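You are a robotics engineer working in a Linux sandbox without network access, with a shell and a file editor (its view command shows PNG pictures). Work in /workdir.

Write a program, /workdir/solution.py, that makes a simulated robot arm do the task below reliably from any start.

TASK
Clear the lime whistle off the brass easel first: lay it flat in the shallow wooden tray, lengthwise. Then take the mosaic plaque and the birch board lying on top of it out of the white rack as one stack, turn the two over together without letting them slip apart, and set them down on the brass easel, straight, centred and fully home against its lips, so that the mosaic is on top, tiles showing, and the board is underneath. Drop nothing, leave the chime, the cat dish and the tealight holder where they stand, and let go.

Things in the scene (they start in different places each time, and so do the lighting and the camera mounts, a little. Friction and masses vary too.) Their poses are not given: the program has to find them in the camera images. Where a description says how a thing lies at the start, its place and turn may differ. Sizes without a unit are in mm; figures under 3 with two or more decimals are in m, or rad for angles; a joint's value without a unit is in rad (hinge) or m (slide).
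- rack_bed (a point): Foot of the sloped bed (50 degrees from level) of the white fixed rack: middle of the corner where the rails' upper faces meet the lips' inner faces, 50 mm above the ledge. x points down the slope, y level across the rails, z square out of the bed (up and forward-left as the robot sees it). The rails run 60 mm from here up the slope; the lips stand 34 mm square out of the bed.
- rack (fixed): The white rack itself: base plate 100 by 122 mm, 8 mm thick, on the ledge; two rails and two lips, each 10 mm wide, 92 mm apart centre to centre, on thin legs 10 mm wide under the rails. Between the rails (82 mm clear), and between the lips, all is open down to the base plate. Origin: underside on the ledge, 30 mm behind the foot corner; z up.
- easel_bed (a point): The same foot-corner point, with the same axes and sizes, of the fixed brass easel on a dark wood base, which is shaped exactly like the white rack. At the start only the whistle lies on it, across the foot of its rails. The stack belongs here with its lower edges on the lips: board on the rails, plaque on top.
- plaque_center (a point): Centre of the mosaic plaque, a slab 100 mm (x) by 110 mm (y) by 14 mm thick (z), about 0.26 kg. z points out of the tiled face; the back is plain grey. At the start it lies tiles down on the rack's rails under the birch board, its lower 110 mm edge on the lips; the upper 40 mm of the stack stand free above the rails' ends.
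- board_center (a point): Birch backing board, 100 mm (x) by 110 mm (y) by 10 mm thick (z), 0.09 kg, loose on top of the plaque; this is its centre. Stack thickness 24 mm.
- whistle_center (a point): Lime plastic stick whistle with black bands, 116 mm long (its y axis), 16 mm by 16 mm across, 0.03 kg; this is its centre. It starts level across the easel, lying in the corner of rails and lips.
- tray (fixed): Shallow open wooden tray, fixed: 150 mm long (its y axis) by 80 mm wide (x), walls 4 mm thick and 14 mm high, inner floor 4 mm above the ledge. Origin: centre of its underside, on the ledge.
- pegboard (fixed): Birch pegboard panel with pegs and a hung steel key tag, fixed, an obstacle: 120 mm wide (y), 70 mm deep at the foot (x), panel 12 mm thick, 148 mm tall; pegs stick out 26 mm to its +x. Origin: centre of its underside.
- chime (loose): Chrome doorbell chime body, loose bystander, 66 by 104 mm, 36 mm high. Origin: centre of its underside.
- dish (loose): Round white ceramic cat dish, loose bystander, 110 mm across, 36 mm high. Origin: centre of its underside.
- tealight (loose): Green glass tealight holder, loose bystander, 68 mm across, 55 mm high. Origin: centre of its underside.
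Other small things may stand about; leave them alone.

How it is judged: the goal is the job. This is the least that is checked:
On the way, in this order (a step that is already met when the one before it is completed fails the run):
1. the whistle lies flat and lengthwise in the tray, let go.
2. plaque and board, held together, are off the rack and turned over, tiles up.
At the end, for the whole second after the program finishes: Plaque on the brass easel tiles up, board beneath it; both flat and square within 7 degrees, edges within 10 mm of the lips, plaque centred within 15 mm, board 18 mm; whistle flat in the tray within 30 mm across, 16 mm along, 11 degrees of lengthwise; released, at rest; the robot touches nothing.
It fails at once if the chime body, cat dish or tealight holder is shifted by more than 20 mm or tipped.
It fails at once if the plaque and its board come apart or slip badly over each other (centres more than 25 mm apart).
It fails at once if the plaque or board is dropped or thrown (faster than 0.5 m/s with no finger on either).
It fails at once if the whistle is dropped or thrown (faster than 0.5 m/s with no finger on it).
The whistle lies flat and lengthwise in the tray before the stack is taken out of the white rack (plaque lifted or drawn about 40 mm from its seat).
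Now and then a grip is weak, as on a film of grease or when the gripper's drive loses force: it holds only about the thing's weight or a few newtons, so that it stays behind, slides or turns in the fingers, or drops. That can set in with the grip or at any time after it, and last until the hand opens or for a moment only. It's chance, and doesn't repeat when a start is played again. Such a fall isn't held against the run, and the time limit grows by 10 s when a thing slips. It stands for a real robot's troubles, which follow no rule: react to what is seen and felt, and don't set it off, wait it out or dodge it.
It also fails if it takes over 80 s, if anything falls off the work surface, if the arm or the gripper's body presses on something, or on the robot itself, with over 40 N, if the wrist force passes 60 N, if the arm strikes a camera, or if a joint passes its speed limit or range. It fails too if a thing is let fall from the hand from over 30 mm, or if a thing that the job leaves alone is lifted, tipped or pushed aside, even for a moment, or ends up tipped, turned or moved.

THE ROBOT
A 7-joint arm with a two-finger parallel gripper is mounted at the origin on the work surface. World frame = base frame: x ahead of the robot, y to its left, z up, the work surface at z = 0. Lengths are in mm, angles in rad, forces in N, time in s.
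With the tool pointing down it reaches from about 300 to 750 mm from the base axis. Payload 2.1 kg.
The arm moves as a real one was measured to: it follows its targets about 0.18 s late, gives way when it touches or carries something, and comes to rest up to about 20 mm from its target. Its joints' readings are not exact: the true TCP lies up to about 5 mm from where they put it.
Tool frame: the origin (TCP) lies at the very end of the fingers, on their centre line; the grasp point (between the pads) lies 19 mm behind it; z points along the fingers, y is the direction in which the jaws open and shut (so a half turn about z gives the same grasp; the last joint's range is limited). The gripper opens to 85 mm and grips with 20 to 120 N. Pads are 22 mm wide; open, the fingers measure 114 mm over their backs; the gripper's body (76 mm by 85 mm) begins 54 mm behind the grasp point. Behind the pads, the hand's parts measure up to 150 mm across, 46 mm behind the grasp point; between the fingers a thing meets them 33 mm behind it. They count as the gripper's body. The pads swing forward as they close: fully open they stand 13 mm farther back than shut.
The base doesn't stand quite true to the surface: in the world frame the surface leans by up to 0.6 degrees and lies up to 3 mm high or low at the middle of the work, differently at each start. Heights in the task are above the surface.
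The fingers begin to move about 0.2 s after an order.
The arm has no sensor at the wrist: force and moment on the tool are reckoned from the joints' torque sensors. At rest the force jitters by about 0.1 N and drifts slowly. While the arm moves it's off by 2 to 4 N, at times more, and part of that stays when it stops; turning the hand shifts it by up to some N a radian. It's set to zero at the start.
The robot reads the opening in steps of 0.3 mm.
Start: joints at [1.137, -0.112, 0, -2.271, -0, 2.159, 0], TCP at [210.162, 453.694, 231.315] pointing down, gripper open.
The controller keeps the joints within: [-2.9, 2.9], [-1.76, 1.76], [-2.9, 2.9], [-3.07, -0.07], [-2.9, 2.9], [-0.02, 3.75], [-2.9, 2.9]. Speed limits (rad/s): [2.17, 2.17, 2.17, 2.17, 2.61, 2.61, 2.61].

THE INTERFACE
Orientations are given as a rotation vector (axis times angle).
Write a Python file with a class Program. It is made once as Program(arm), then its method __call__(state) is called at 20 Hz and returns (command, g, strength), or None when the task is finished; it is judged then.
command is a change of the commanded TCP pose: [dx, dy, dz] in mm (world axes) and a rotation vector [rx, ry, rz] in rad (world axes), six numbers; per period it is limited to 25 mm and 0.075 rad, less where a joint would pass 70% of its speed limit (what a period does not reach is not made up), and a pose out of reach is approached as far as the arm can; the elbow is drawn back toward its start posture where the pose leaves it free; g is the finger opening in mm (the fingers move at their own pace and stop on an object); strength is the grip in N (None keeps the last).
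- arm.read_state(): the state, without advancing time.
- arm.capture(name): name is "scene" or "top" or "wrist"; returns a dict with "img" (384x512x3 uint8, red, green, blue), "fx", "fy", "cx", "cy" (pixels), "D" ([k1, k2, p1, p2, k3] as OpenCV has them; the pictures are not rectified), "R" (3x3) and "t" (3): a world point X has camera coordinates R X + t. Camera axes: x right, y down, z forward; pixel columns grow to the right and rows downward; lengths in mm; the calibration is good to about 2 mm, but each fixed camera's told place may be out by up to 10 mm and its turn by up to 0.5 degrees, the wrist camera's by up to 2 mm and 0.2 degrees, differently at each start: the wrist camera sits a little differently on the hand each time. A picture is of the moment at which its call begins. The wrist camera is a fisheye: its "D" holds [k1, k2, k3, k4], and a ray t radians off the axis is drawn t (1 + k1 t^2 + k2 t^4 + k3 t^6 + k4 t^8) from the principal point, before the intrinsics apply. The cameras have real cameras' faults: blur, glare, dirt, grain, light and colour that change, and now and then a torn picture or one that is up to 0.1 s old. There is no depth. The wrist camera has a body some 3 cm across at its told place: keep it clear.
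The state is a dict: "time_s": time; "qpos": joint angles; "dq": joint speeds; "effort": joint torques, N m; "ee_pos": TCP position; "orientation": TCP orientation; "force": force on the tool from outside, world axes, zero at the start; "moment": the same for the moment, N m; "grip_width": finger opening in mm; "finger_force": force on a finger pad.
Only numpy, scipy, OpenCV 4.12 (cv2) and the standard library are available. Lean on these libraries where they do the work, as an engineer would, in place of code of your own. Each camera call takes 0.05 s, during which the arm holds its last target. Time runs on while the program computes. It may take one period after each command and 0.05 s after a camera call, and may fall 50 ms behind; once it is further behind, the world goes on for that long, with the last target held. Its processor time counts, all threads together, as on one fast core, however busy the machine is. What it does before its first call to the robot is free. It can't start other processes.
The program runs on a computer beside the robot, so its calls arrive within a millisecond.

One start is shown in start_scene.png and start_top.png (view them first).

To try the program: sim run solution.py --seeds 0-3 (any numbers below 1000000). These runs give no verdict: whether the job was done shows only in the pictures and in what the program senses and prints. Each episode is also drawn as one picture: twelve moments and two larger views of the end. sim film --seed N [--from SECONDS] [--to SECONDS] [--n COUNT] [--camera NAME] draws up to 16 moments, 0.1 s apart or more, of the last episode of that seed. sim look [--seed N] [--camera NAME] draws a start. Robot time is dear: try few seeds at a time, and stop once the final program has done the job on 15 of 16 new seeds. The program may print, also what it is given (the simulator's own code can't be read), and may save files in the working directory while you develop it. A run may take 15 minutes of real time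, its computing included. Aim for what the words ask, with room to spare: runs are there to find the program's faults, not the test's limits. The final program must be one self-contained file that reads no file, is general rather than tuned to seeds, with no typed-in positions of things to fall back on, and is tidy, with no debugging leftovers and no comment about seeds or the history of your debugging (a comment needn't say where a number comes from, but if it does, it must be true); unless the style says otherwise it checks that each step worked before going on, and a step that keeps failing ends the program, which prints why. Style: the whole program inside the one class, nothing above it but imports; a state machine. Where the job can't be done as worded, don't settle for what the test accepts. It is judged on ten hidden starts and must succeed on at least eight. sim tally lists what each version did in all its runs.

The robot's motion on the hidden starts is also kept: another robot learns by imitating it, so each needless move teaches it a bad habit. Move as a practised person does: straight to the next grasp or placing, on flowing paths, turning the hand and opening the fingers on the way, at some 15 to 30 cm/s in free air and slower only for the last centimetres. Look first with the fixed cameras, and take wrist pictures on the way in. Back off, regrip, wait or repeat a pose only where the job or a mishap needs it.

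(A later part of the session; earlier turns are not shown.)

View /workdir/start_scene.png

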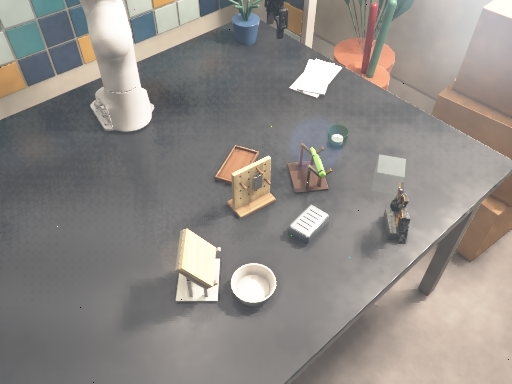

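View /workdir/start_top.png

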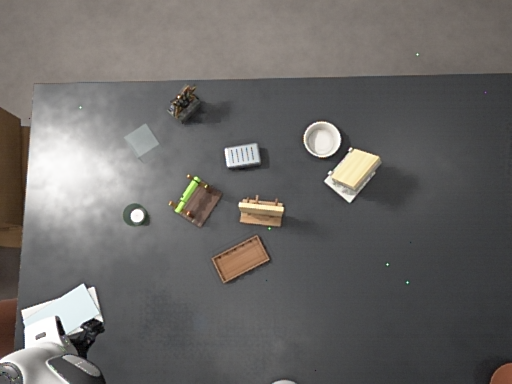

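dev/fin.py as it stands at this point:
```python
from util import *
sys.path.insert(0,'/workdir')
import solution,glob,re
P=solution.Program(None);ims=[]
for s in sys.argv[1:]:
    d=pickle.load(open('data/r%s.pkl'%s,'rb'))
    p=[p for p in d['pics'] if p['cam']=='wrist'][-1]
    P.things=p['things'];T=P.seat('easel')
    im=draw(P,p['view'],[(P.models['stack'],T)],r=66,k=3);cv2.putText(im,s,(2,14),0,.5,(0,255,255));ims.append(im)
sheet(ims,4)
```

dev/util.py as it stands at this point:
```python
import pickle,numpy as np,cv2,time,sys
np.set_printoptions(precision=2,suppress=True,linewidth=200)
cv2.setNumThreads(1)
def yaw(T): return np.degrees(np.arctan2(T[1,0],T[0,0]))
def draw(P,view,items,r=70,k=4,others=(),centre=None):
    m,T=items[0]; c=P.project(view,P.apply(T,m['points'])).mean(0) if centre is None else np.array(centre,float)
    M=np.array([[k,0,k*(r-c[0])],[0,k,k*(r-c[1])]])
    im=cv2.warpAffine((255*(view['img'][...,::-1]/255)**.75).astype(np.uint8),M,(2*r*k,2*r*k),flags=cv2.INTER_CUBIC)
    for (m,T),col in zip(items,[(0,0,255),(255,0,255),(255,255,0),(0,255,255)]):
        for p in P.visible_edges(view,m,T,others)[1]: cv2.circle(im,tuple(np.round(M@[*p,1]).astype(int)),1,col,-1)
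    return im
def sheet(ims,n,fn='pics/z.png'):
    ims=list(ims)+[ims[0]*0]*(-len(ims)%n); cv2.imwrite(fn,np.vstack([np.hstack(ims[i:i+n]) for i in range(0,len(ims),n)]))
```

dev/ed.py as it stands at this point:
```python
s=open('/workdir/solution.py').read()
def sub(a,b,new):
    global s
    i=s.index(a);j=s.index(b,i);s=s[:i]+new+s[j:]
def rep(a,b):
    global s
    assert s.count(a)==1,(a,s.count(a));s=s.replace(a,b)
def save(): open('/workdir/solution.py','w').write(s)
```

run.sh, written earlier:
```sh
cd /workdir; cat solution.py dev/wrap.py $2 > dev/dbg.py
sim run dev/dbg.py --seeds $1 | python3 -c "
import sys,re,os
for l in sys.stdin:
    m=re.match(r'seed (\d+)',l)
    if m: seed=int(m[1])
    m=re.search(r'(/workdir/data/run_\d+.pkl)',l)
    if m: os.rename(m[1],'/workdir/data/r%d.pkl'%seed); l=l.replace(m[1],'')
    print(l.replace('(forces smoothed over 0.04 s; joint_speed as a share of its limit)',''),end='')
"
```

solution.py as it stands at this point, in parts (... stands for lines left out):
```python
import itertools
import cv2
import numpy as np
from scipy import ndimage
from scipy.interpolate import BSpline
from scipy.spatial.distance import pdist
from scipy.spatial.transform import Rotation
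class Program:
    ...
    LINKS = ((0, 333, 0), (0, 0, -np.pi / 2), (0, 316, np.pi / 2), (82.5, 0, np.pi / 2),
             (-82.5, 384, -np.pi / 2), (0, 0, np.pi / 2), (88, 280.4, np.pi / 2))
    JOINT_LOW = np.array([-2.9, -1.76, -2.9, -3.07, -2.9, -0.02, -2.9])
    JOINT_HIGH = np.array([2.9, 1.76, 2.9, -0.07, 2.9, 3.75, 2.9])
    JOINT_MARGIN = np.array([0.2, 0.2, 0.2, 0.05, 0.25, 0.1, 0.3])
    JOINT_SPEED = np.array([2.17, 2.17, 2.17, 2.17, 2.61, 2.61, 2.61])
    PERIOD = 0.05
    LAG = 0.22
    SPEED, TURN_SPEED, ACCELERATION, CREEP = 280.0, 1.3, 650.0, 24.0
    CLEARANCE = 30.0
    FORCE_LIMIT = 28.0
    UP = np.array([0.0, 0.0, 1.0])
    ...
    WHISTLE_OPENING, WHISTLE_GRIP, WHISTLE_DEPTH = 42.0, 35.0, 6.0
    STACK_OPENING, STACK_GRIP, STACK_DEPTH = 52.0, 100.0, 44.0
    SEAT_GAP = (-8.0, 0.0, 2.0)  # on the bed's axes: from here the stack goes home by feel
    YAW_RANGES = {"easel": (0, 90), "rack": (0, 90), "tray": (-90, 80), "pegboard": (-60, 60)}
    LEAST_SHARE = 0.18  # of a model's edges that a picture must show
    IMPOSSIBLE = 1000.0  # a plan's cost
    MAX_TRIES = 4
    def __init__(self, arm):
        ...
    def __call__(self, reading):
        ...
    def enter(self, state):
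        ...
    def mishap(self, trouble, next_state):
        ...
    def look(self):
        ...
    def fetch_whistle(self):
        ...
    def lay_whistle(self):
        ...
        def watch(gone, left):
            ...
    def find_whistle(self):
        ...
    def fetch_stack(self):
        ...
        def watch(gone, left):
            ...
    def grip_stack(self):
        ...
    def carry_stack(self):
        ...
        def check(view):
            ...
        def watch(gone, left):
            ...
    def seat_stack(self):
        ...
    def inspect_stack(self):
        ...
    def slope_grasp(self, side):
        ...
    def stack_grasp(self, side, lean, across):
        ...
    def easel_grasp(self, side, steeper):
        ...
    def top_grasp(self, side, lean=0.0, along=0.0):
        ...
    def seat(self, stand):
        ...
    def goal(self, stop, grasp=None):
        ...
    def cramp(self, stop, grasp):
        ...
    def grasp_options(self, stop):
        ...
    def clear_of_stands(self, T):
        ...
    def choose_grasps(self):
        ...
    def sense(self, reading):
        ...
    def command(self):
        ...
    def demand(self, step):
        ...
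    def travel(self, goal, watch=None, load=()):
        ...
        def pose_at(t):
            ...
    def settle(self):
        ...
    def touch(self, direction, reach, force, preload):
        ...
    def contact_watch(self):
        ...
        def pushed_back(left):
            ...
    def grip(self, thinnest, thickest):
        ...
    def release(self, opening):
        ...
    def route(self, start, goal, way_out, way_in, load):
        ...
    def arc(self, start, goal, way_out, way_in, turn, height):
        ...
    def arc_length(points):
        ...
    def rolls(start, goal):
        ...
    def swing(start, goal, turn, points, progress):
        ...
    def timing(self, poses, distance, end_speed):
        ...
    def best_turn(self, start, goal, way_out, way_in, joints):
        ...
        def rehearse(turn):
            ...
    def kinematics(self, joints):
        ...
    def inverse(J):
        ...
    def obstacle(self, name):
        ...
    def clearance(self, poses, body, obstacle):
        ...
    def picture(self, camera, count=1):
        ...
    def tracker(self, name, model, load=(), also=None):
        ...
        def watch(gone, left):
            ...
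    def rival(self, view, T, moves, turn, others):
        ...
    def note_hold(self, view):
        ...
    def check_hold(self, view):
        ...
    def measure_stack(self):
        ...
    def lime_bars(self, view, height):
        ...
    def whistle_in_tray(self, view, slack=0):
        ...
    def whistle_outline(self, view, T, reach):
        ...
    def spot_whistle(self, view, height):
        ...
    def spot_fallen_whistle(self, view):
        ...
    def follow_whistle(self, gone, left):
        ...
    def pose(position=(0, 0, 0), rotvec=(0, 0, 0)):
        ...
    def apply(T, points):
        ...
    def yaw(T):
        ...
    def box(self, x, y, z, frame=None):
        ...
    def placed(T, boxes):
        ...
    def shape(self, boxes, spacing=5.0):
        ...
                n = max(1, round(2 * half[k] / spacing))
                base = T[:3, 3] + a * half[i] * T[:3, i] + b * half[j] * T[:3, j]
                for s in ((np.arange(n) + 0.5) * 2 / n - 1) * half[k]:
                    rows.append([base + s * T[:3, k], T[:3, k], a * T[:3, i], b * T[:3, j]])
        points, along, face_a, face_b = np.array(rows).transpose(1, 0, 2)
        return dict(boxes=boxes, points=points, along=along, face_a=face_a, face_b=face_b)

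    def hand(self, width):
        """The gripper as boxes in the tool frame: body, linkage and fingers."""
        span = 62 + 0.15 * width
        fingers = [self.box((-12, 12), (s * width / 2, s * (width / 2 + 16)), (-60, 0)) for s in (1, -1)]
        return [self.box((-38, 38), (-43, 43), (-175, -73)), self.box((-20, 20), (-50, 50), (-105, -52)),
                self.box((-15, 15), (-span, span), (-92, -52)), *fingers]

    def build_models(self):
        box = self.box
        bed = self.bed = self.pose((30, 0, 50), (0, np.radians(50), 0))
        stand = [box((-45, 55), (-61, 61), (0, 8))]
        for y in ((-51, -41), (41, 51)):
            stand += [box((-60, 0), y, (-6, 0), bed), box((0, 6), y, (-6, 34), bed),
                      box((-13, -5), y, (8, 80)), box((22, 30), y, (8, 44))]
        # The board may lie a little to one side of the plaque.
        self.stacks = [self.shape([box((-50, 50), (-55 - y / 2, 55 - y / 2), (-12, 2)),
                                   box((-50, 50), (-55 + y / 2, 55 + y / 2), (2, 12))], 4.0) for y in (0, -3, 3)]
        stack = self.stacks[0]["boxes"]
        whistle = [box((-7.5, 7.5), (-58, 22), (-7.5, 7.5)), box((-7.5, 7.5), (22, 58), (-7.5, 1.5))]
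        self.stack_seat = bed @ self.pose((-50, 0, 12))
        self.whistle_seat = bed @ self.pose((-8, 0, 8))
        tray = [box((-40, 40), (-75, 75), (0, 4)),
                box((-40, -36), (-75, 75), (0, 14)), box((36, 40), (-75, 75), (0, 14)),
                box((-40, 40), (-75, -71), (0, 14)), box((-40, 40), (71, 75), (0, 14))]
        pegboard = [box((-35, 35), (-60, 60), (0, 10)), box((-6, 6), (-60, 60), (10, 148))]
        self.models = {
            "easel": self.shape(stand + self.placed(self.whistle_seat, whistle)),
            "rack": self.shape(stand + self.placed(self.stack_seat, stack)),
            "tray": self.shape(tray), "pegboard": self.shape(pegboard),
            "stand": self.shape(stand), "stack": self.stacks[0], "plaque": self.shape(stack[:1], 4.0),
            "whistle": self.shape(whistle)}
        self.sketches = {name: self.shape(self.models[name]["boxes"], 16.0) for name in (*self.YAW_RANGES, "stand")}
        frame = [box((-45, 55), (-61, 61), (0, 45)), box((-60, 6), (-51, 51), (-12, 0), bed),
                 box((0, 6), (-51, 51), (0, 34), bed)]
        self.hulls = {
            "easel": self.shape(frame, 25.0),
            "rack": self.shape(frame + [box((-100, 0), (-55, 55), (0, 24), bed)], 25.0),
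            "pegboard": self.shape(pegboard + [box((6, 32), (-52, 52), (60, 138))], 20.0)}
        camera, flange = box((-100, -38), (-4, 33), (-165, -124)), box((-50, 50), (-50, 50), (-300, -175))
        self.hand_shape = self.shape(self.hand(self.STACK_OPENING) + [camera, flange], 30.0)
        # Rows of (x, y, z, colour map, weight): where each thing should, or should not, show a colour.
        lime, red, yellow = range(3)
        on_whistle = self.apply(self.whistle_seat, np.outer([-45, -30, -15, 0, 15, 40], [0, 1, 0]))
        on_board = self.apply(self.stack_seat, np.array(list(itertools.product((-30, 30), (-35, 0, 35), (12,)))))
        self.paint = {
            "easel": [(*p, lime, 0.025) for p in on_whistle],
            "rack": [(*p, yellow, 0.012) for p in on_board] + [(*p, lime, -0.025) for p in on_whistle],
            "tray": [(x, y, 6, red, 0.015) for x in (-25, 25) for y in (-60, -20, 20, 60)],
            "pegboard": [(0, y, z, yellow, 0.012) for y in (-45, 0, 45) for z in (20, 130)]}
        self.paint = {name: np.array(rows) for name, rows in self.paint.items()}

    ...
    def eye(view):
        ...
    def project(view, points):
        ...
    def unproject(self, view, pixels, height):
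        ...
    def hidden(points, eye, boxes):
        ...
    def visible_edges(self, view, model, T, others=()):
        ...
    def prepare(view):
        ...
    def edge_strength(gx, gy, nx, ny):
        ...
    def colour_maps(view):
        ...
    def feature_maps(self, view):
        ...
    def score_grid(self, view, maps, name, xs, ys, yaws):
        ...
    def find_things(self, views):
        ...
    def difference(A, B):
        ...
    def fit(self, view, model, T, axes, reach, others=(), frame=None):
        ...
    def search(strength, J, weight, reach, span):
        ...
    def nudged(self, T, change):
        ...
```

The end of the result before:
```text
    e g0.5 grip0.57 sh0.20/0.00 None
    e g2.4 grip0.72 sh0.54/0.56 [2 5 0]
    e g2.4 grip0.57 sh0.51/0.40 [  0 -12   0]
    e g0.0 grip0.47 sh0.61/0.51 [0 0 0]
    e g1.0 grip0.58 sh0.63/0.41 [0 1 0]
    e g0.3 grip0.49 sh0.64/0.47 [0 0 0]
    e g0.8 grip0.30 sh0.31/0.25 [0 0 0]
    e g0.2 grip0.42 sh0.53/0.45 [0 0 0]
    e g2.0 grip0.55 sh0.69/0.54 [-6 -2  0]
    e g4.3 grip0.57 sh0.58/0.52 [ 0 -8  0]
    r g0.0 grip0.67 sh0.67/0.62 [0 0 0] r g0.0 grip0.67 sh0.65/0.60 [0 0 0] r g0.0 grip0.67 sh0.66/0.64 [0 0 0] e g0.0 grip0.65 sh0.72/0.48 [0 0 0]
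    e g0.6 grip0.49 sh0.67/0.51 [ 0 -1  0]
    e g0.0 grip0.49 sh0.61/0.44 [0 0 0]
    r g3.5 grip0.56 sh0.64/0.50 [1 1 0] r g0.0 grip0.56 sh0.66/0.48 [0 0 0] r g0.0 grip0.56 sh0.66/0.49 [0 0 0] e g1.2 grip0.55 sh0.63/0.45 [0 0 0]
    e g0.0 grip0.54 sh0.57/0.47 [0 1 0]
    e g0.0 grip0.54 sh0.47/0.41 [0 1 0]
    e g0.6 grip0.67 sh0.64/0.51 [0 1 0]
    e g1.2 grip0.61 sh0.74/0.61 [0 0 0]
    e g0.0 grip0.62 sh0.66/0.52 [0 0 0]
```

```bash
cd /workdir; sed -i "s/\[:3,1\]\*13/[:3,1]*10/" dev/s3.py
bash dev/run.sh 23 dev/s3.py | grep -v -e drawn -e printed: ; python3 dev/fin.py 23
```

View /workdir/pics/z.png

```text
seed 23: ran (23.76 s, 0.96 s of it while the program computed)
  peaks : {'wrist_N': 11.89, 'joint_speed': 0.63}
    Done.
    touch True 14.3 g0.0 g0.0 g0.0 g2.9 g0.0 g0.9 g1.6 g2.6 g2.4 g1.7 touch True 13.9 g2.5 fin[  0.1 -11.6   0.2] g0.0 fin[-0.1 -0.7 -0.3]
1 run
```

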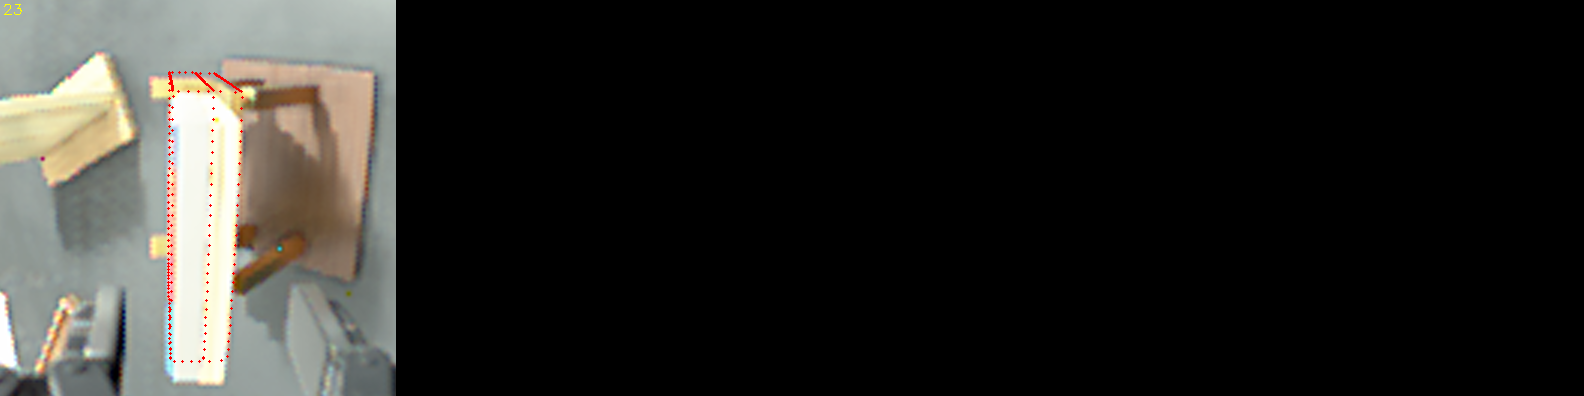

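```bash
cd /workdir; cat > dev/h4.py <<'EOF'
from util import *
sys.path.insert(0,'/workdir')
import solution
P=solution.Program(None)
for s in sys.argv[1:]:
  d=pickle.load(open('data/r%s.pkl'%s,'rb'))
  for p in d['pics']:
    if p['state'] not in('inspect_stack','withdraw'): continue
    v=P.prepare(p['view']);hand=P.placed(p['tool'],P.hand(p['width']));P.things=dict(p['things'])
    st=min(('rack','easel'),key=lambda n:np.linalg.norm((P.things[n]-p['tool'])[:3,3]))
    r=P.fit(v,P.models['stand'],P.things[st],(0,1,2,5),(7,7,3,.04),hand+P.placed(P.seat(st),P.models['stack']['boxes']))
    dy=(np.linalg.inv(P.things[st])@r[0])[:3,3];P.things[st]=r[0];seat=P.seat(st)
    oth=hand+P.placed(P.things[st],P.models['stand']['boxes'])
    near=P.fit(v,P.models['stack'],seat,(0,1,2,5),(3,2.5,2.5,.03),oth)
    r2=P.fit(v,P.models['stack'],near[0],(1,),(14,),oth)
    # outline of the near face only
    ev=[P.fit(v,P.models['stack'],near[0]@P.pose((0,y,0)),(1,),(2,),oth) for y in range(-12,13,3)]
    b=max(ev,key=lambda r:r[2])
    f=lambda r:(np.linalg.inv(seat)@r[0])[1,3]
    print(s,st[0],'stand',dy.round(1),'near %.1f scan %.1f g%.1f multi %.1f g%.1f'%(f(near),f(r2),r2[2]-near[2],f(b),b[2]-near[2]),np.array([e[2]-near[2] for e in ev]).round(1))
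EOF
OMP_NUM_THREADS=1 python3 dev/h4.py 22 23 31 27 28 29 30 32 20 21 25 26 33 0 6 19 5 7
```

```text
22 e stand [ 1.6  0.  -0.3] near 0.9 scan 6.1 g3.1 multi 6.8 g3.7 [-4.9 -3.6 -2.8 -0.6  0.2  1.5  3.7  2.4  1.6]
23 e stand [ 0.1 -0.1 -0. ] near -1.1 scan -2.0 g1.1 multi -12.5 g2.3 [ 2.3  1.6 -0.1  2.   0.8 -0.4 -3.  -6.5 -6.6]
23 e stand [-0.1  0.   0.1] near -0.7 scan -1.4 g-0.2 multi -9.9 g0.4 [-0.1  0.4 -2.6  0.3 -0.  -1.9 -4.7 -7.9 -7.8]
31 e stand [1.6 0.  0.1] near -0.3 scan -0.7 g-0.2 multi -0.5 g-0.1 [-6.2 -5.5 -3.7 -1.2 -0.1 -0.8 -3.5 -4.5 -5.2]
27 e stand [ 0.8 -0.6  0.1] near 0.8 scan 1.8 g0.1 multi 3.1 g1.3 [-2.4 -2.6 -2.7 -2.1 -0.1  1.3 -1.7 -3.3 -3.9]
28 e stand [ 1.1 -0.2  0.1] near 0.3 scan 0.6 g0.3 multi 0.4 g0.3 [-3.6 -3.7 -2.7 -1.1  0.3 -1.4 -3.4 -4.7 -5.2]
29 e stand [ 0.1 -0.7  0.3] near 0.1 scan 0.3 g0.1 multi 0.2 g0.1 [-0.9 -1.5 -1.  -0.1  0.1 -1.9 -4.4 -3.4 -5.8]
30 e stand [ 0.2 -0.4  0.2] near 0.0 scan 0.1 g-0.0 multi 0.1 g-0.0 [-4.4 -3.7 -2.9 -0.8 -0.  -1.2 -3.7 -5.4 -6.1]
32 e stand [-0.4  3.  -0.1] near 1.3 scan 2.9 g1.3 multi 2.0 g1.9 [-3.5 -2.7 -2.2 -0.8  1.9  1.  -0.7 -4.2 -5.9]
20 e stand [ 1.8 -0.8  0.1] near -2.1 scan -4.4 g1.8 multi -4.9 g3.5 [-4.4 -1.4  1.   3.5 -0.4 -1.7 -4.4 -3.8 -6.4]
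21 r stand [ 0.2  0.6 -0.4] near -0.7 scan -1.6 g0.3 multi -0.9 g0.6 [-3.2 -2.5 -1.9 -0.2  0.6 -1.2 -2.1 -2.4 -2. ]
21 r stand [ 0.2 -0.1 -0.3] near -0.6 scan -1.7 g0.2 multi -0.9 g0.1 [-3.  -2.3 -1.4  0.   0.1 -0.2 -1.4 -1.9 -1.9]
21 r stand [ 0.1 -0.1 -0.4] near -0.8 scan -2.1 g-0.3 multi -3.4 g0.1 [-3.8 -3.8 -2.3  0.1 -0.4 -1.3 -1.5 -1.6 -0.9]
21 r stand [-0.6 -0.3 -0.2] near -0.6 scan -1.4 g0.2 multi -3.1 g0.6 [-3.3 -1.9 -0.9  0.6 -0.  -0.1 -0.7 -1.  -1.6]
21 r stand [ 0.   0.1 -0.1] near -0.6 scan -1.3 g0.2 multi -3.1 g0.5 [-3.3 -1.9 -1.   0.5 -0.1 -0.2 -0.9 -1.6 -2. ]
21 r stand [ 0.2 -0.1  0.2] near -0.3 scan -0.7 g0.1 multi -2.9 g2.1 [-3.2 -1.1  0.3  2.1  0.   1.6  1.  -0.5 -2.5]
21 r stand [-0.1 -0.1  0.4] near -0.3 scan -0.9 g0.4 multi 2.2 g1.0 [-3.  -1.2 -0.2  0.6  0.1  1.  -0.1 -1.5 -2.2]
21 r stand [0.1 0.1 0.1] near -0.2 scan -0.7 g0.1 multi -3.0 g1.3 [-2.6 -1.   0.4  1.3 -0.   1.1  0.9 -1.1 -2. ]
21 r stand [-0.1 -0.  -0.1] near -0.7 scan -1.7 g1.0 multi 2.0 g0.8 [-2.9 -2.1 -0.6  0.1  0.4  0.8 -0.9 -2.  -2.1]
21 e stand [-0.5  0.5  0.1] near -0.5 scan -1.6 g0.5 multi -0.8 g0.3 [-1.8 -1.4 -0.6 -0.2  0.3 -0.3 -1.6 -2.6 -4.3]
25 e stand [ 1.5 -0.9 -0.3] near -1.1 scan -1.9 g-0.3 multi -3.2 g-0.1 [-3.1 -2.7 -2.7 -0.1 -0.5 -1.6 -7.2 -7.6 -8.6]
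26 e stand [ 0.9 -0.1  0.2] near -0.3 scan -0.5 g0.3 multi -0.4 g0.2 [-5.7 -5.4 -3.2 -0.6  0.2 -2.5 -5.2 -5.7 -6.3]
33 r stand [-1.  -0.2 -0.3] near -0.4 scan -0.8 g0.9 multi -0.6 g0.9 [-5.7 -4.3 -2.2 -0.3  0.9 -0.6 -3.2 -3.3 -3.8]
33 r stand [-0.2  0.1 -0.2] near -0.6 scan -1.1 g0.5 multi -0.8 g0.3 [-6.  -5.  -3.1 -0.8  0.3 -1.1 -3.4 -3.8 -3.8]
33 r stand [ 0.  -0.1 -0.1] near -0.7 scan -1.3 g-0.2 multi -0.9 g0.2 [-5.7 -5.8 -3.6 -2.   0.2 -2.3 -4.4 -4.9 -4.4]
33 r stand [ 0.4  0.1 -0.2] near 0.1 scan 0.2 g0.1 multi 0.1 g0.0 [-5.7 -4.4 -3.8 -1.9  0.  -0.6 -2.1 -1.6 -2.8]
33 r stand [-0.   0.1 -0.2] near -0.1 scan -0.2 g-0.0 multi -0.2 g-0.0 [-6.1 -4.6 -4.6 -2.1 -0.  -0.9 -1.3 -1.8 -2.7]
33 r stand [ 0.  -0.1 -0.1] near -0.1 scan -0.1 g0.1 multi -0.1 g0.1 [-5.8 -3.9 -3.8 -1.5  0.1 -0.2 -1.3 -1.3 -2.5]
33 e stand [ 3.5 -0.8 -0.8] near -0.2 scan -6.5 g1.7 multi -3.4 g1.9 [1.2 1.7 1.7 1.9 1.3 1.2 1.7 1.1 1.5]
0 e stand [-0.7  0.5 -0.3] near 0.9 scan 1.9 g-0.4 multi 1.3 g0.5 [-4.4 -4.9 -4.4 -1.8  0.5 -1.6 -3.3 -6.4 -8.1]
0 e stand [-3.8 -4.6  0.1] near 2.4 scan 3.6 g-0.2 multi 3.1 g0.0 [-10.9  -6.4  -2.3  -0.9   0.   -1.7  -2.8  -4.4  -6.3]
0 e stand [2.  6.8 1. ] near -1.5 scan -8.2 g0.1 multi -2.4 g0.7 [-0.5 -0.3  0.2  0.7  0.7 -1.7 -3.7 -3.7 -3.3]
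6 e stand [0.1 1.2 0. ] near 0.4 scan 1.6 g0.4 multi 3.2 g0.2 [-1.2 -0.9 -0.4  0.1  0.1  0.2 -0.5 -2.  -4.7]
6 e stand [-7.2 -2.   0.1] near 0.2 scan 0.4 g-0.1 multi 0.3 g-0.0 [-7.6 -3.1 -1.3 -0.3 -0.  -0.5 -1.4 -3.1 -6.1]
6 e stand [-0.2  0.3 -0.1] near 0.0 scan 0.2 g-0.0 multi -2.0 g1.2 [-5.1 -4.3 -0.2  1.2  0.3 -0.4  0.3 -1.7 -4.6]
19 e stand [0.2 1.  0.7] near 0.6 scan 1.5 g0.9 multi 3.0 g1.1 [-4.8 -3.9 -2.8 -1.   0.5  1.1 -1.1 -2.  -3. ]
19 e stand [ 9.7 -0.7  0.4] near -0.1 scan -0.1 g0.1 multi -0.1 g0.2 [-7.  -4.5 -1.1 -0.   0.2 -0.7 -1.9 -4.1 -8.3]
19 e stand [-2.2 10.   1.5] near -0.3 scan -1.1 g0.8 multi -2.9 g0.9 [-5.3 -3.3 -1.5  0.9  0.7 -0.3 -2.3 -4.7 -6.2]
5 e stand [ 2.1  0.2 -0.2] near 0.4 scan 0.8 g0.4 multi 2.4 g0.9 [-6.5 -5.4 -4.  -0.6  0.2  0.9 -2.6 -3.6 -5. ]
7 e stand [1.4 0.1 0.9] near -0.3 scan -0.6 g0.0 multi -0.4 g0.0 [-6.  -5.  -4.8 -1.7  0.  -1.8 -3.5 -4.8 -5.3]
7 e stand [-5.  -2.7 -0.2] near -1.8 scan -3.9 g0.4 multi -2.6 g0.3 [-4.7 -1.5 -0.1  0.2  0.3 -0.3 -1.9 -5.3 -3.8]
7 e stand [6.4 4.5 1.4] near -0.3 scan -1.7 g0.7 multi -3.2 g0.7 [-3.4 -1.9 -1.1  0.7  0.5 -0.1 -1.2 -2.4 -3.7]
```

```bash
cd /workdir; sed "s/\[:3,1\]\*10/[:3,1]*9/" dev/s3.py > dev/s4.py; cat >> dev/s4.py <<'EOF'
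Staged=Program
class Program(Staged):
    def measure_stack(s):
        r=yield from super().measure_stack()
        return np.array([0,-9.,0]) if s.tries['inspect_stack']==1 else r
EOF
bash dev/run.sh 34 dev/s4.py | grep -v -e drawn -e printed: ; python3 dev/fin.py 34
```

View /workdir/pics/z.png

```text
seed 34: ran (28.63 s, 1.38 s of it while the program computed)
  peaks : {'wrist_N': 5.57, 'joint_speed': 0.51}
    21.4 s: the stack is not straight and centred on the easel; going on with fetch_stack.
    Done.
    touch True 17.5 g0.6 g2.0 g0.4 g1.2 g0.0 g0.0 g0.0 g0.0 g0.1 g0.0 touch True 12.3 g0.9 fin[ 0.1 -0.7 -0.4] g0.5 fin[ 0.  -0.7 -0.3] g0.5 fin[ 0.1 -0.5 -0.4] g0.1 g0.0 g0.0 g0.0 g0.0 g0.5 touch True 12.3 g0.0 fin[ 0.1 -0.2 -0.2]
1 run
```

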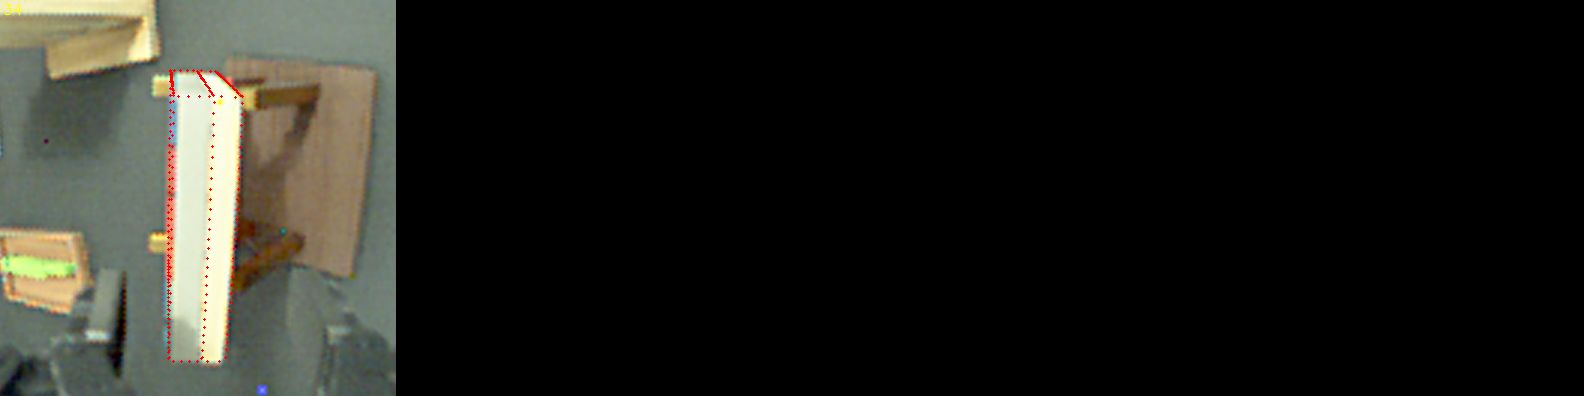

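```bash
cd /workdir; cat > dev/h5.py <<'EOF'
from util import *
sys.path.insert(0,'/workdir')
import solution
P=solution.Program(None);ims=[]
for s in sys.argv[1:]:
  d=pickle.load(open('data/r%s.pkl'%s,'rb'))
  for stt in('grip_stack','inspect_stack'):
    p=[p for p in d['pics'] if p['state']==stt][0];P.things=p['things']
    T=P.seat('easel') if stt[0]=='i' else p['tool']@p['held']
    ims.append(draw(P,p['view'],[(P.models['stack'],T)],r=100,k=2,others=P.placed(p['tool'],P.hand(p['width'])),centre=(280,235)))
sheet(ims,4)
EOF
python3 dev/h5.py 34 23 28 32
```

View /workdir/pics/z.png

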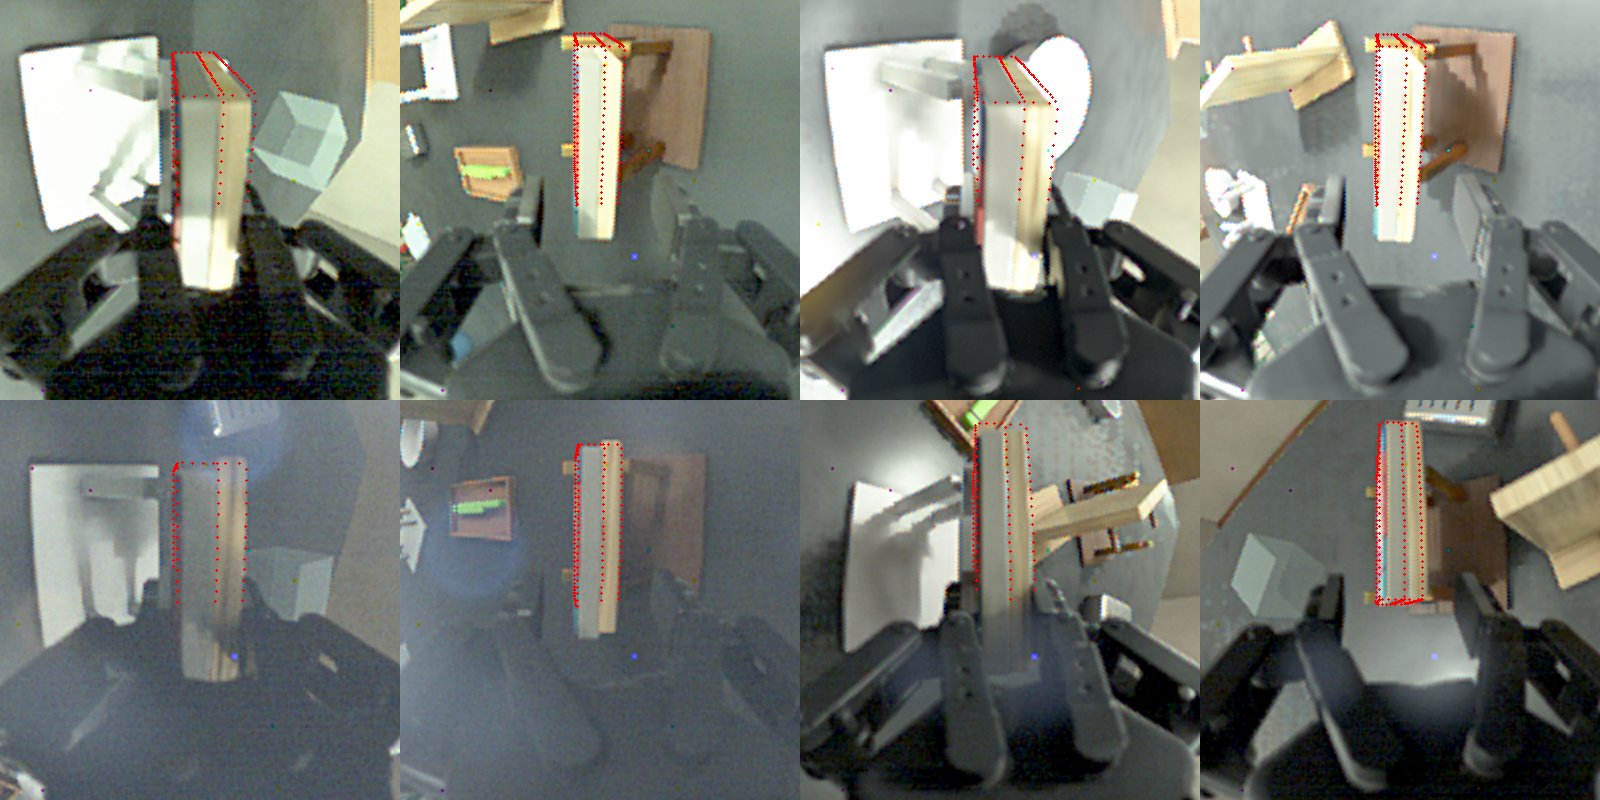

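```bash
cd /workdir/dev && cp ../solution.py sol_v11.py && cat > e22.py <<'EOF'
from ed import *
sub('''    def hand(self, width):''','''    def build_models''','''    def hand(self, width):
        """The gripper as boxes in the tool frame: the body, and a linkage and a finger to each side."""
        boxes = [self.box((-38, 38), (-43, 43), (-175, -73))]
        for s in (1, -1):
            boxes += [self.box((-18, 18), (s * width / 2, s * (62 + 0.15 * width)), (-98, -52)),
                      self.box((-12, 12), (s * width / 2, s * (width / 2 + 16)), (-60, 0))]
        return boxes

''')
save()
EOF
python3 e22.py; cd ..; python3 dev/h5.py 34 23 28 32;  OMP_NUM_THREADS=1 python3 dev/h3.py 34 22 23 31 27 28 29 30 32 20 21 25 26 33 0 6 19 5 7 | sed 's/| tray.*//'
```

View /workdir/pics/z.png

```text
34 / 1 2 0 1 0 0 0 0 0 0 / 0 0 0 0 0 0 
    e g0.9 grip0.57 sh0.63/0.50 [ 0 -1  0] e g0.5 grip0.57 sh0.62/0.46 [ 0 -1  0] e g0.5 grip0.57 sh0.61/0.43 [ 0 -1  0] e g0.0 grip0.64 sh0.63/0.44 [0 0 0]
22 / 0 3 4 3 2 2 
    e g2.4 grip0.72 sh0.54/0.56 [2 5 0]
23 / 0 0 0 3 0 1 2 3 2 2 
    e g2.5 grip0.57 sh0.51/0.40 [  0 -12   0] e g0.0 grip0.57 sh0.54/0.42 [ 0 -1  0]
31 / 1 1 0 0 2 2 1 2 2 4 
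    e g0.0 grip0.47 sh0.61/0.51 [0 0 0]
27 / 0 0 1 2 1 1 2 1 0 0 2 0 0 0 1 
    e g1.0 grip0.58 sh0.63/0.41 [0 1 0]
28 / 1 2 2 2 2 1 1 1 0 
    e g0.3 grip0.49 sh0.64/0.47 [0 0 0]
29 / 0 0 0 0 0 0 0 0 0 0 
    e g0.8 grip0.30 sh0.31/0.25 [0 0 0]
30 / 1 0 1 2 4 2 1 0 0 0 1 
    e g0.2 grip0.42 sh0.53/0.45 [0 0 0]
32 / 1 2 2 1 0 1 0 0 0 0 0 0 
    e g2.0 grip0.55 sh0.69/0.54 [-6 -2  0]
20 / 0 0 0 0 2 0 0 0 0 0 0 
    e g4.3 grip0.57 sh0.58/0.52 [ 0 -8  0]
21 / 1 1 1 / 0 0 0 0 0 0 / 0 0 0 0 0 0 / 0 0 0 0 0 0 0 0 0 0 0 0 0 
    r g0.0 grip0.67 sh0.67/0.62 [0 0 0] r g0.0 grip0.67 sh0.65/0.60 [0 0 0] r g0.0 grip0.67 sh0.66/0.64 [0 0 0] e g0.0 grip0.65 sh0.72/0.48 [0 0 0]
25 / 3 3 3 2 0 0 0 0 0 
    e g0.6 grip0.49 sh0.67/0.51 [ 0 -1  0]
26 / 0 0 0 0 1 0 0 0 0 0 0 0 
    e g0.0 grip0.49 sh0.61/0.44 [0 0 0]
33 / 0 0 / 0 0 / 1 0 1 0 0 0 1 
    r g3.5 grip0.56 sh0.64/0.50 [1 1 0] r g0.0 grip0.56 sh0.66/0.48 [0 0 0] r g0.0 grip0.56 sh0.66/0.49 [0 0 0] e g1.2 grip0.55 sh0.63/0.45 [0 0 0]
0 / 5 4 5 6 1 2 2 0 0 0 
    e g0.0 grip0.54 sh0.57/0.47 [0 1 0]
6 / 0 0 0 0 0 0 0 0 1 1 
    e g0.0 grip0.54 sh0.47/0.41 [0 1 0]
19 / 0 0 0 0 1 0 0 0 0 0 
    e g0.6 grip0.67 sh0.64/0.51 [0 1 0]
5 / 2 1 2 2 1 1 1 2 2 2 
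    e g1.2 grip0.61 sh0.74/0.61 [0 0 0]
7 / 0 0 0 2 2 1 0 0 0 0 1 2 0 0 0 0 0 1 
    e g0.0 grip0.62 sh0.66/0.52 [0 0 0]
```

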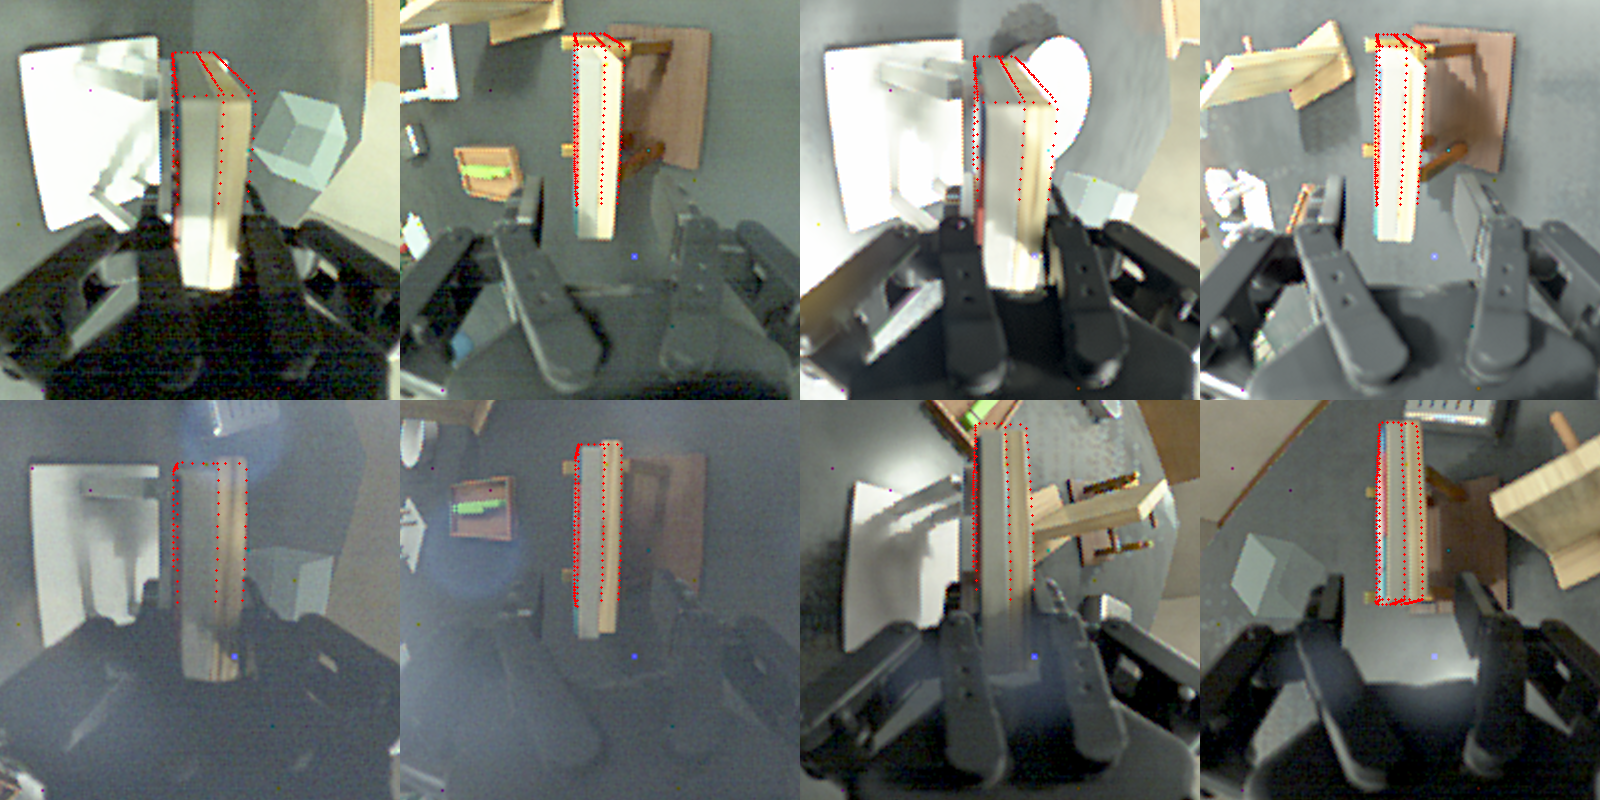

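```bash
cd /workdir; cat > dev/h6.py <<'EOF'
from util import *
sys.path.insert(0,'/workdir')
import solution
P=solution.Program(None)
for s in ('34','32','23'):
  d=pickle.load(open('data/r%s.pkl'%s,'rb'));p=[p for p in d['pics'] if p['state']=='inspect_stack'][0]
  print(P.apply(np.linalg.inv(p['tool']),P.eye(p['view'])))
  for z in(-73,-85,-95): print(z,[(x,int(P.project(p['view'],P.apply(p['tool'],np.array([x,0,z])))[1])) for x in(-38,-30,-22,-15,-8)])
EOF
python3 dev/h6.py
```

```text
[ -82.24   14.49 -142.  ]
-73 [(-38, 236), (-30, 250), (-22, 261), (-15, 271), (-8, 279)]
-85 [(-38, 251), (-30, 265), (-22, 277), (-15, 287), (-8, 295)]
-95 [(-38, 267), (-30, 281), (-22, 293), (-15, 302), (-8, 309)]
[ -82.24   14.49 -142.  ]
-73 [(-38, 236), (-30, 250), (-22, 261), (-15, 271), (-8, 279)]
-85 [(-38, 251), (-30, 265), (-22, 277), (-15, 287), (-8, 295)]
-95 [(-38, 267), (-30, 281), (-22, 293), (-15, 302), (-8, 309)]
[ -82.24   14.49 -142.  ]
-73 [(-38, 236), (-30, 250), (-22, 261), (-15, 271), (-8, 279)]
-85 [(-38, 251), (-30, 265), (-22, 277), (-15, 286), (-8, 295)]
-95 [(-38, 267), (-30, 281), (-22, 293), (-15, 302), (-8, 309)]
```

```bash
cd /workdir/dev && cat > e23.py <<'EOF'
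from ed import *
rep('''        """The gripper as boxes in the tool frame: the body, and a linkage and a finger to each side."""
        boxes = [self.box((-38, 38), (-43, 43), (-175, -73))]
''','''        """What the gripper hides from its camera, as boxes in the tool frame: body, linkages and fingers."""
        boxes = [self.box((-38, 38), (-43, 43), (-175, -100))]
''')
rep("(-18, 18), (s * width / 2, s * (62","(-16, 16), (s * width / 2, s * (62")
rep('''        camera, flange = box((-100, -38), (-4, 33), (-165, -124)), box((-50, 50), (-50, 50), (-300, -175))
        self.hand_shape = self.shape(self.hand(self.STACK_OPENING) + [camera, flange], 30.0)
''','''        body, palm = box((-38, 38), (-43, 43), (-175, -73)), box((-20, 20), (-50, 50), (-105, -52))
        camera, flange = box((-100, -38), (-4, 33), (-165, -124)), box((-50, 50), (-50, 50), (-300, -175))
        self.hand_shape = self.shape([body, palm, *self.hand(self.STACK_OPENING)[1:], camera, flange], 30.0)
''')
save()
EOF
python3 e23.py; cd ..; python3 dev/h5.py 34 23 28 32;  OMP_NUM_THREADS=1 python3 dev/h3.py 34 22 23 31 27 28 29 30 32 20 21 25 26 33 0 6 19 5 7 | sed 's/| tray.*//'
```

View /workdir/pics/z.png

```text
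34 / 1 1 1 0 0 0 0 0 0 0 / 0 0 0 0 0 0 
    e g4.1 grip0.55 sh0.61/0.51 [-1 -9  0] e g5.0 grip0.55 sh0.59/0.48 [-1 -9  0] e g5.5 grip0.55 sh0.59/0.47 [  0 -10   0] e g0.0 grip0.66 sh0.62/0.44 [0 0 0]
22 / 0 5 4 4 4 3 
    e g2.2 grip0.61 sh0.52/0.54 [3 5 0]
23 / 0 0 0 3 0 0 1 3 2 2 
    e g5.6 grip0.57 sh0.50/0.41 [  0 -12   0] e g2.5 grip0.57 sh0.52/0.42 [ -1 -10   0]
31 / 2 2 2 0 1 2 1 2 2 5 
    e g0.0 grip0.48 sh0.62/0.53 [0 0 0]
27 / 0 0 0 0 2 2 1 2 0 0 3 2 0 0 0 
    e g1.7 grip0.55 sh0.63/0.43 [2 5 1]
28 / 2 2 1 2 2 3 1 0 0 
    e g0.6 grip0.45 sh0.64/0.46 [-1  0  0]
29 / 0 0 0 0 1 0 0 0 0 1 
    e g0.1 grip0.28 sh0.29/0.24 [0 0 0]
30 / 2 2 2 4 5 1 2 2 2 2 1 
    e g0.2 grip0.40 sh0.51/0.43 [0 0 0]
32 / 3 2 2 1 1 0 0 0 0 0 0 0 
    e g0.8 grip0.47 sh0.67/0.55 [-1  1  0]
20 / 1 1 1 1 3 0 0 0 0 0 0 
    e g8.0 grip0.51 sh0.57/0.51 [-1 -7  0]
21 / 2 2 2 / 0 0 1 1 0 1 / 0 0 0 0 0 0 / 0 0 0 1 0 0 1 2 1 1 1 1 1 
    r g0.0 grip0.62 sh0.65/0.60 [0 0 0] r g0.0 grip0.62 sh0.63/0.57 [0 0 0] r g0.0 grip0.62 sh0.64/0.60 [0 0 0] e g0.3 grip0.61 sh0.70/0.47 [0 0 0]
25 / 0 0 0 0 0 0 0 0 0 
    e g4.0 grip0.51 sh0.65/0.49 [ 0 -9  0]
26 / 0 0 0 0 0 0 0 0 0 0 2 1 
    e g0.0 grip0.46 sh0.60/0.41 [0 0 0]
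33 / 0 0 / 0 1 / 0 1 0 1 1 2 1 
    r g4.0 grip0.52 sh0.62/0.49 [2 1 0] r g0.0 grip0.52 sh0.64/0.49 [ 0 -1  0] r g0.0 grip0.52 sh0.64/0.50 [0 0 0] e g1.3 grip0.51 sh0.62/0.47 [ 1 -1  0]
0 / 5 5 6 6 0 1 2 0 0 0 
    e g0.0 grip0.53 sh0.54/0.44 [0 1 0]
6 / 0 0 0 1 0 0 1 1 1 0 
    e g0.0 grip0.54 sh0.45/0.41 [-1  0  0]
19 / 1 1 0 1 0 1 1 0 0 0 
    e g0.9 grip0.60 sh0.64/0.52 [-1  1  0]
5 / 3 2 3 3 1 4 3 4 4 5 
    e g0.7 grip0.55 sh0.71/0.61 [0 1 0]
7 / 0 0 0 0 2 3 3 2 0 0 0 0 0 0 0 0 0 0 
    e g0.2 grip0.58 sh0.63/0.51 [1 0 0]
```

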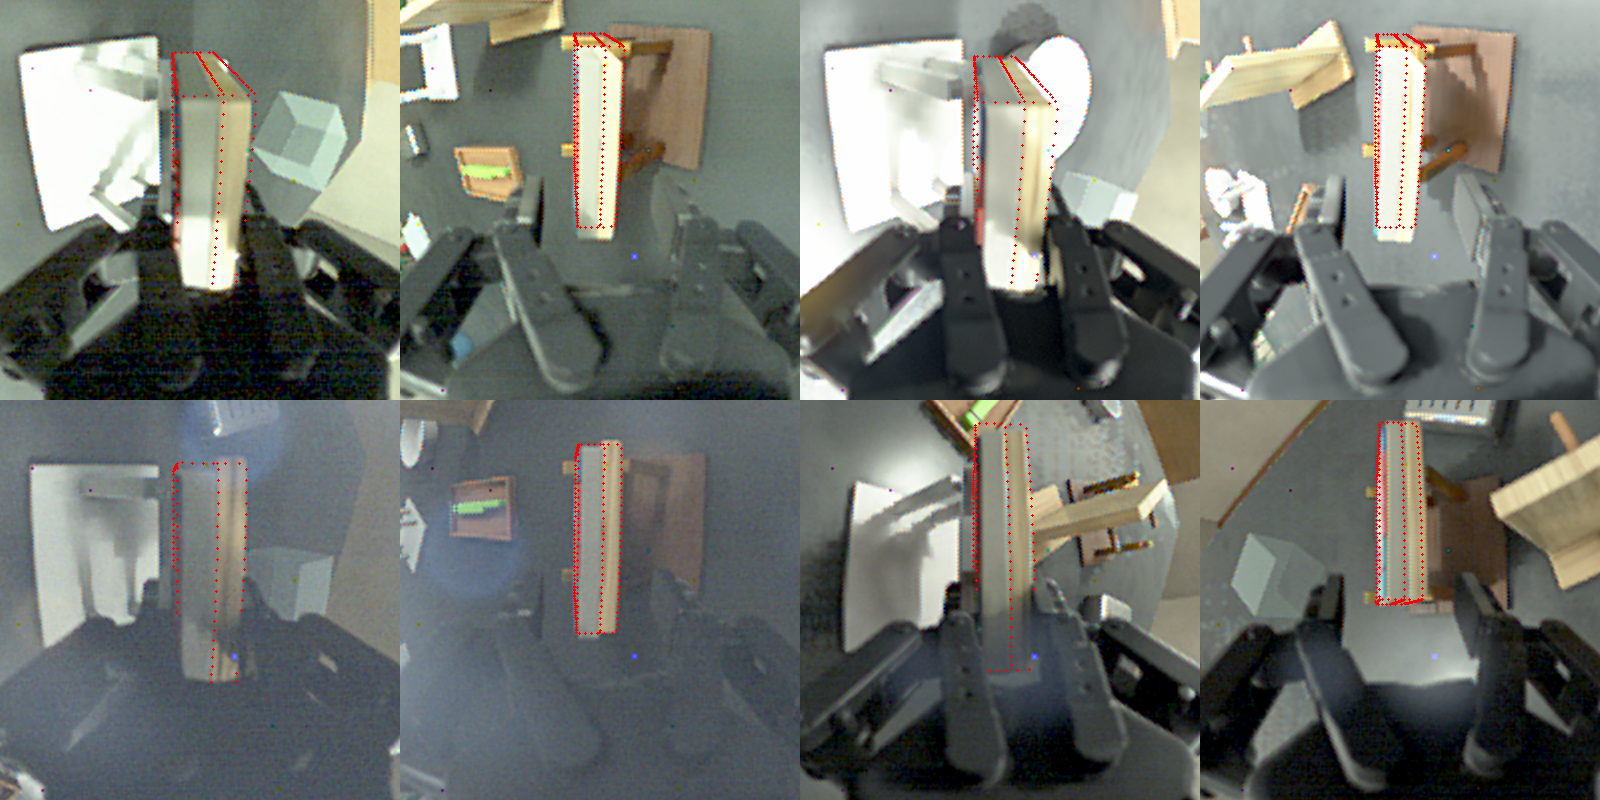

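```bash
cd /workdir; cat > dev/h7.py <<'EOF'
from util import *
sys.path.insert(0,'/workdir')
import solution
from multiprocessing import Pool
inv=np.linalg.inv
def go(s):
  P=solution.Program(None)
  d=pickle.load(open('data/r%s.pkl'%s,'rb'))
  def V(p):
    v=P.prepare(p['view']);v['tool']=p['tool'];v['hand']=P.placed(p['tool'],P.hand(p['width']));return v
  def scan(v,T,oth):
    n=P.fit(v,P.models['stack'],T,(0,1,2,5),(3,2.5,2.5,.03),oth)
    ev=[P.fit(v,P.models['stack'],n[0]@P.pose((0,y,0)),(1,),(3,),oth) for y in range(-12,13,3)]
    return max(ev,key=lambda r:r[2])[0]
  car=[p for p in d['pics'] if p['state'] in('carry_stack',)];fin=[p for p in d['pics'] if p['state'] in('inspect_stack','withdraw')][-1]
  P.things=dict(fin['things']);seat=P.seat('easel');v=V(fin)
  S=P.fit(v,P.models['stand'],P.things['easel'],(0,1,2,5),(7,7,3,.04),v['hand']+P.placed(seat,P.models['stack']['boxes']))[0]
  T=scan(v,seat,v['hand']+P.placed(S,P.models['stand']['boxes']))
  st=[l['st'] for l in d['log'] if l['state']=='seat_stack'][-1];tool=P.pose(st['ee_pos'],st['orientation']);held=car[-1]['held']
  a=inv(seat)@tool@held
  hs=[]
  for p in car[-6:]:
    v=V(p);hs.append((inv(p['tool']@held)@scan(v,p['tool']@held,v['hand']))[1,3])
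  P.things['easel']=S
  gs=[l['st'] for l in d['log'] if l['state']=='grip_stack'][-1]
  ys=[round((inv(seat)@r[0])[1,3],1) for t,i,n,T0,r in d['fits'] if n==['stand'] and r and d['pics'][i]['state']=='carry_stack'][-6:]
  return '%s final(vs belief) %.1f stand %.1f | servo y %.1f yaw %.1f | in-hand %s | held x %.1f | easel y %s'%(s,(inv(seat)@T)[1,3],(inv(seat)@P.seat('easel'))[1,3],a[1,3],yaw(a),np.round(hs,0),held[0,3],np.array(ys))
print('\n'.join(Pool(4).map(go,sys.argv[1:])))
EOF
OMP_NUM_THREADS=1 python3 dev/h7.py 20 25 27 28 29 30 32 31 26 21 33 19 6 5
```

```text
multiprocessing.pool.RemoteTraceback: 
"""
Traceback (most recent call last):
  File "/workdir/dev/h7.py", line 25, in go
    gs=[l['st'] for l in d['log'] if l['state']=='grip_stack'][-1]
       ~~~~~~~~~~~~~~~~~~~~~~~~~~~~~~~~~~~~~~~~~~~~~~~~~~~~~~~^^^^
IndexError: list index out of range
"""

The above exception was the direct cause of the following exception:

Traceback (most recent call last):
  File "/workdir/dev/h7.py", line 28, in <module>
    print('\n'.join(Pool(4).map(go,sys.argv[1:])))
                    ~~~~~~~~~~~^^^^^^^^^^^^^^^^^
IndexError: list index out of range
```

```bash
cd /workdir; sed -i '/gs=\[l/d' dev/h7.py; OMP_NUM_THREADS=1 python3 dev/h7.py 20 25 27 28 29 30 32 31 26 21 33 19 6 5
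```

```text
20 final(vs belief) -4.9 stand 0.8 | servo y -5.3 yaw 7.8 | in-hand [ 0. -0. -2.  0.  1.  1.] | held x -0.8 | easel y [ 0.1  0.5  0.7 -0.3  0.   0.9]
25 final(vs belief) -9.1 stand 0.9 | servo y -8.3 yaw 4.6 | in-hand [ 1. -1.  2. -1.  1.  2.] | held x 1.0 | easel y [-0.2 -1.  -0.9  0.   0.7]
27 final(vs belief) 3.7 stand 0.5 | servo y 0.2 yaw 0.0 | in-hand [-0.  0.  0. -0. -0.  0.] | held x 3.2 | easel y [ 0.1 -0.7 -0.5 -0.4  0.2  0.9]
28 final(vs belief) 1.0 stand 0.3 | servo y 0.2 yaw 0.0 | in-hand [ 3.  3. -1. -2. -3. -1.] | held x 0.1 | easel y [ 1.   0.2 -0.3  0.7]
29 final(vs belief) 2.1 stand 0.6 | servo y 1.5 yaw -0.1 | in-hand [1. 1. 1. 1. 1. 3.] | held x 1.5 | easel y [ 3.   1.3  0.1 -1.2 -0.2  1. ]
30 final(vs belief) 0.1 stand 0.4 | servo y 0.9 yaw 0.3 | in-hand [0. 2. 0. 1. 1. 1.] | held x 0.7 | easel y [ 0.9  0.1 -0.4 -0.5  0.   0.6]
32 final(vs belief) -0.9 stand -3.0 | servo y 1.7 yaw 0.4 | in-hand [ 1. -0. -1. -0. -0.  1.] | held x -0.6 | easel y [-1.7 -0.2  0.   0.3  0.  -0.8]
31 final(vs belief) -0.5 stand -0.0 | servo y 0.1 yaw -0.1 | in-hand [-1. -1. -0. -1. -0. -1.] | held x 0.3 | easel y [ 1.4  0.8  0.2 -0.3  0.   0.5]
26 final(vs belief) -0.3 stand 0.0 | servo y 1.4 yaw -0.1 | in-hand [-1. -1. -1. -0. -0. -1.] | held x 1.5 | easel y [ 3.1  1.5  0.7  0.1 -0.2  0.8]
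21 final(vs belief) -1.2 stand -0.4 | servo y -1.2 yaw -0.9 | in-hand [-1. -6. -4. -5. -5. -5.] | held x 1.8 | easel y [-0.2 -0.1 -0.1 -0.2 -0.3  0.1]
33 final(vs belief) -4.8 stand 0.8 | servo y -2.5 yaw -0.1 | in-hand [-0. -0.  1. -1. -0. -0.] | held x 6.8 | easel y [ 0.3  0.3 -0.6 -0.7  0.2  0.4]
19 final(vs belief) -10.7 stand -10.1 | servo y 3.2 yaw 0.4 | in-hand [ 0. -1. -2. -1. -1. -0.] | held x -0.8 | easel y [-2.3 -1.6 -1.3 -1.2 -0.   0.4]
6 final(vs belief) -2.9 stand -0.4 | servo y 2.8 yaw 0.3 | in-hand [-6. -2. -2. -1. -2. -2.] | held x 0.7 | easel y [ 0.7 -0.2 -0.4 -0.7 -0.2  0.4]
5 final(vs belief) 1.5 stand -0.2 | servo y 0.3 yaw 0.1 | in-hand [ 1. -1. -0. -0. -0. -0.] | held x 1.9 | easel y [ 1.3  1.   0.2 -0.   0.6]
```

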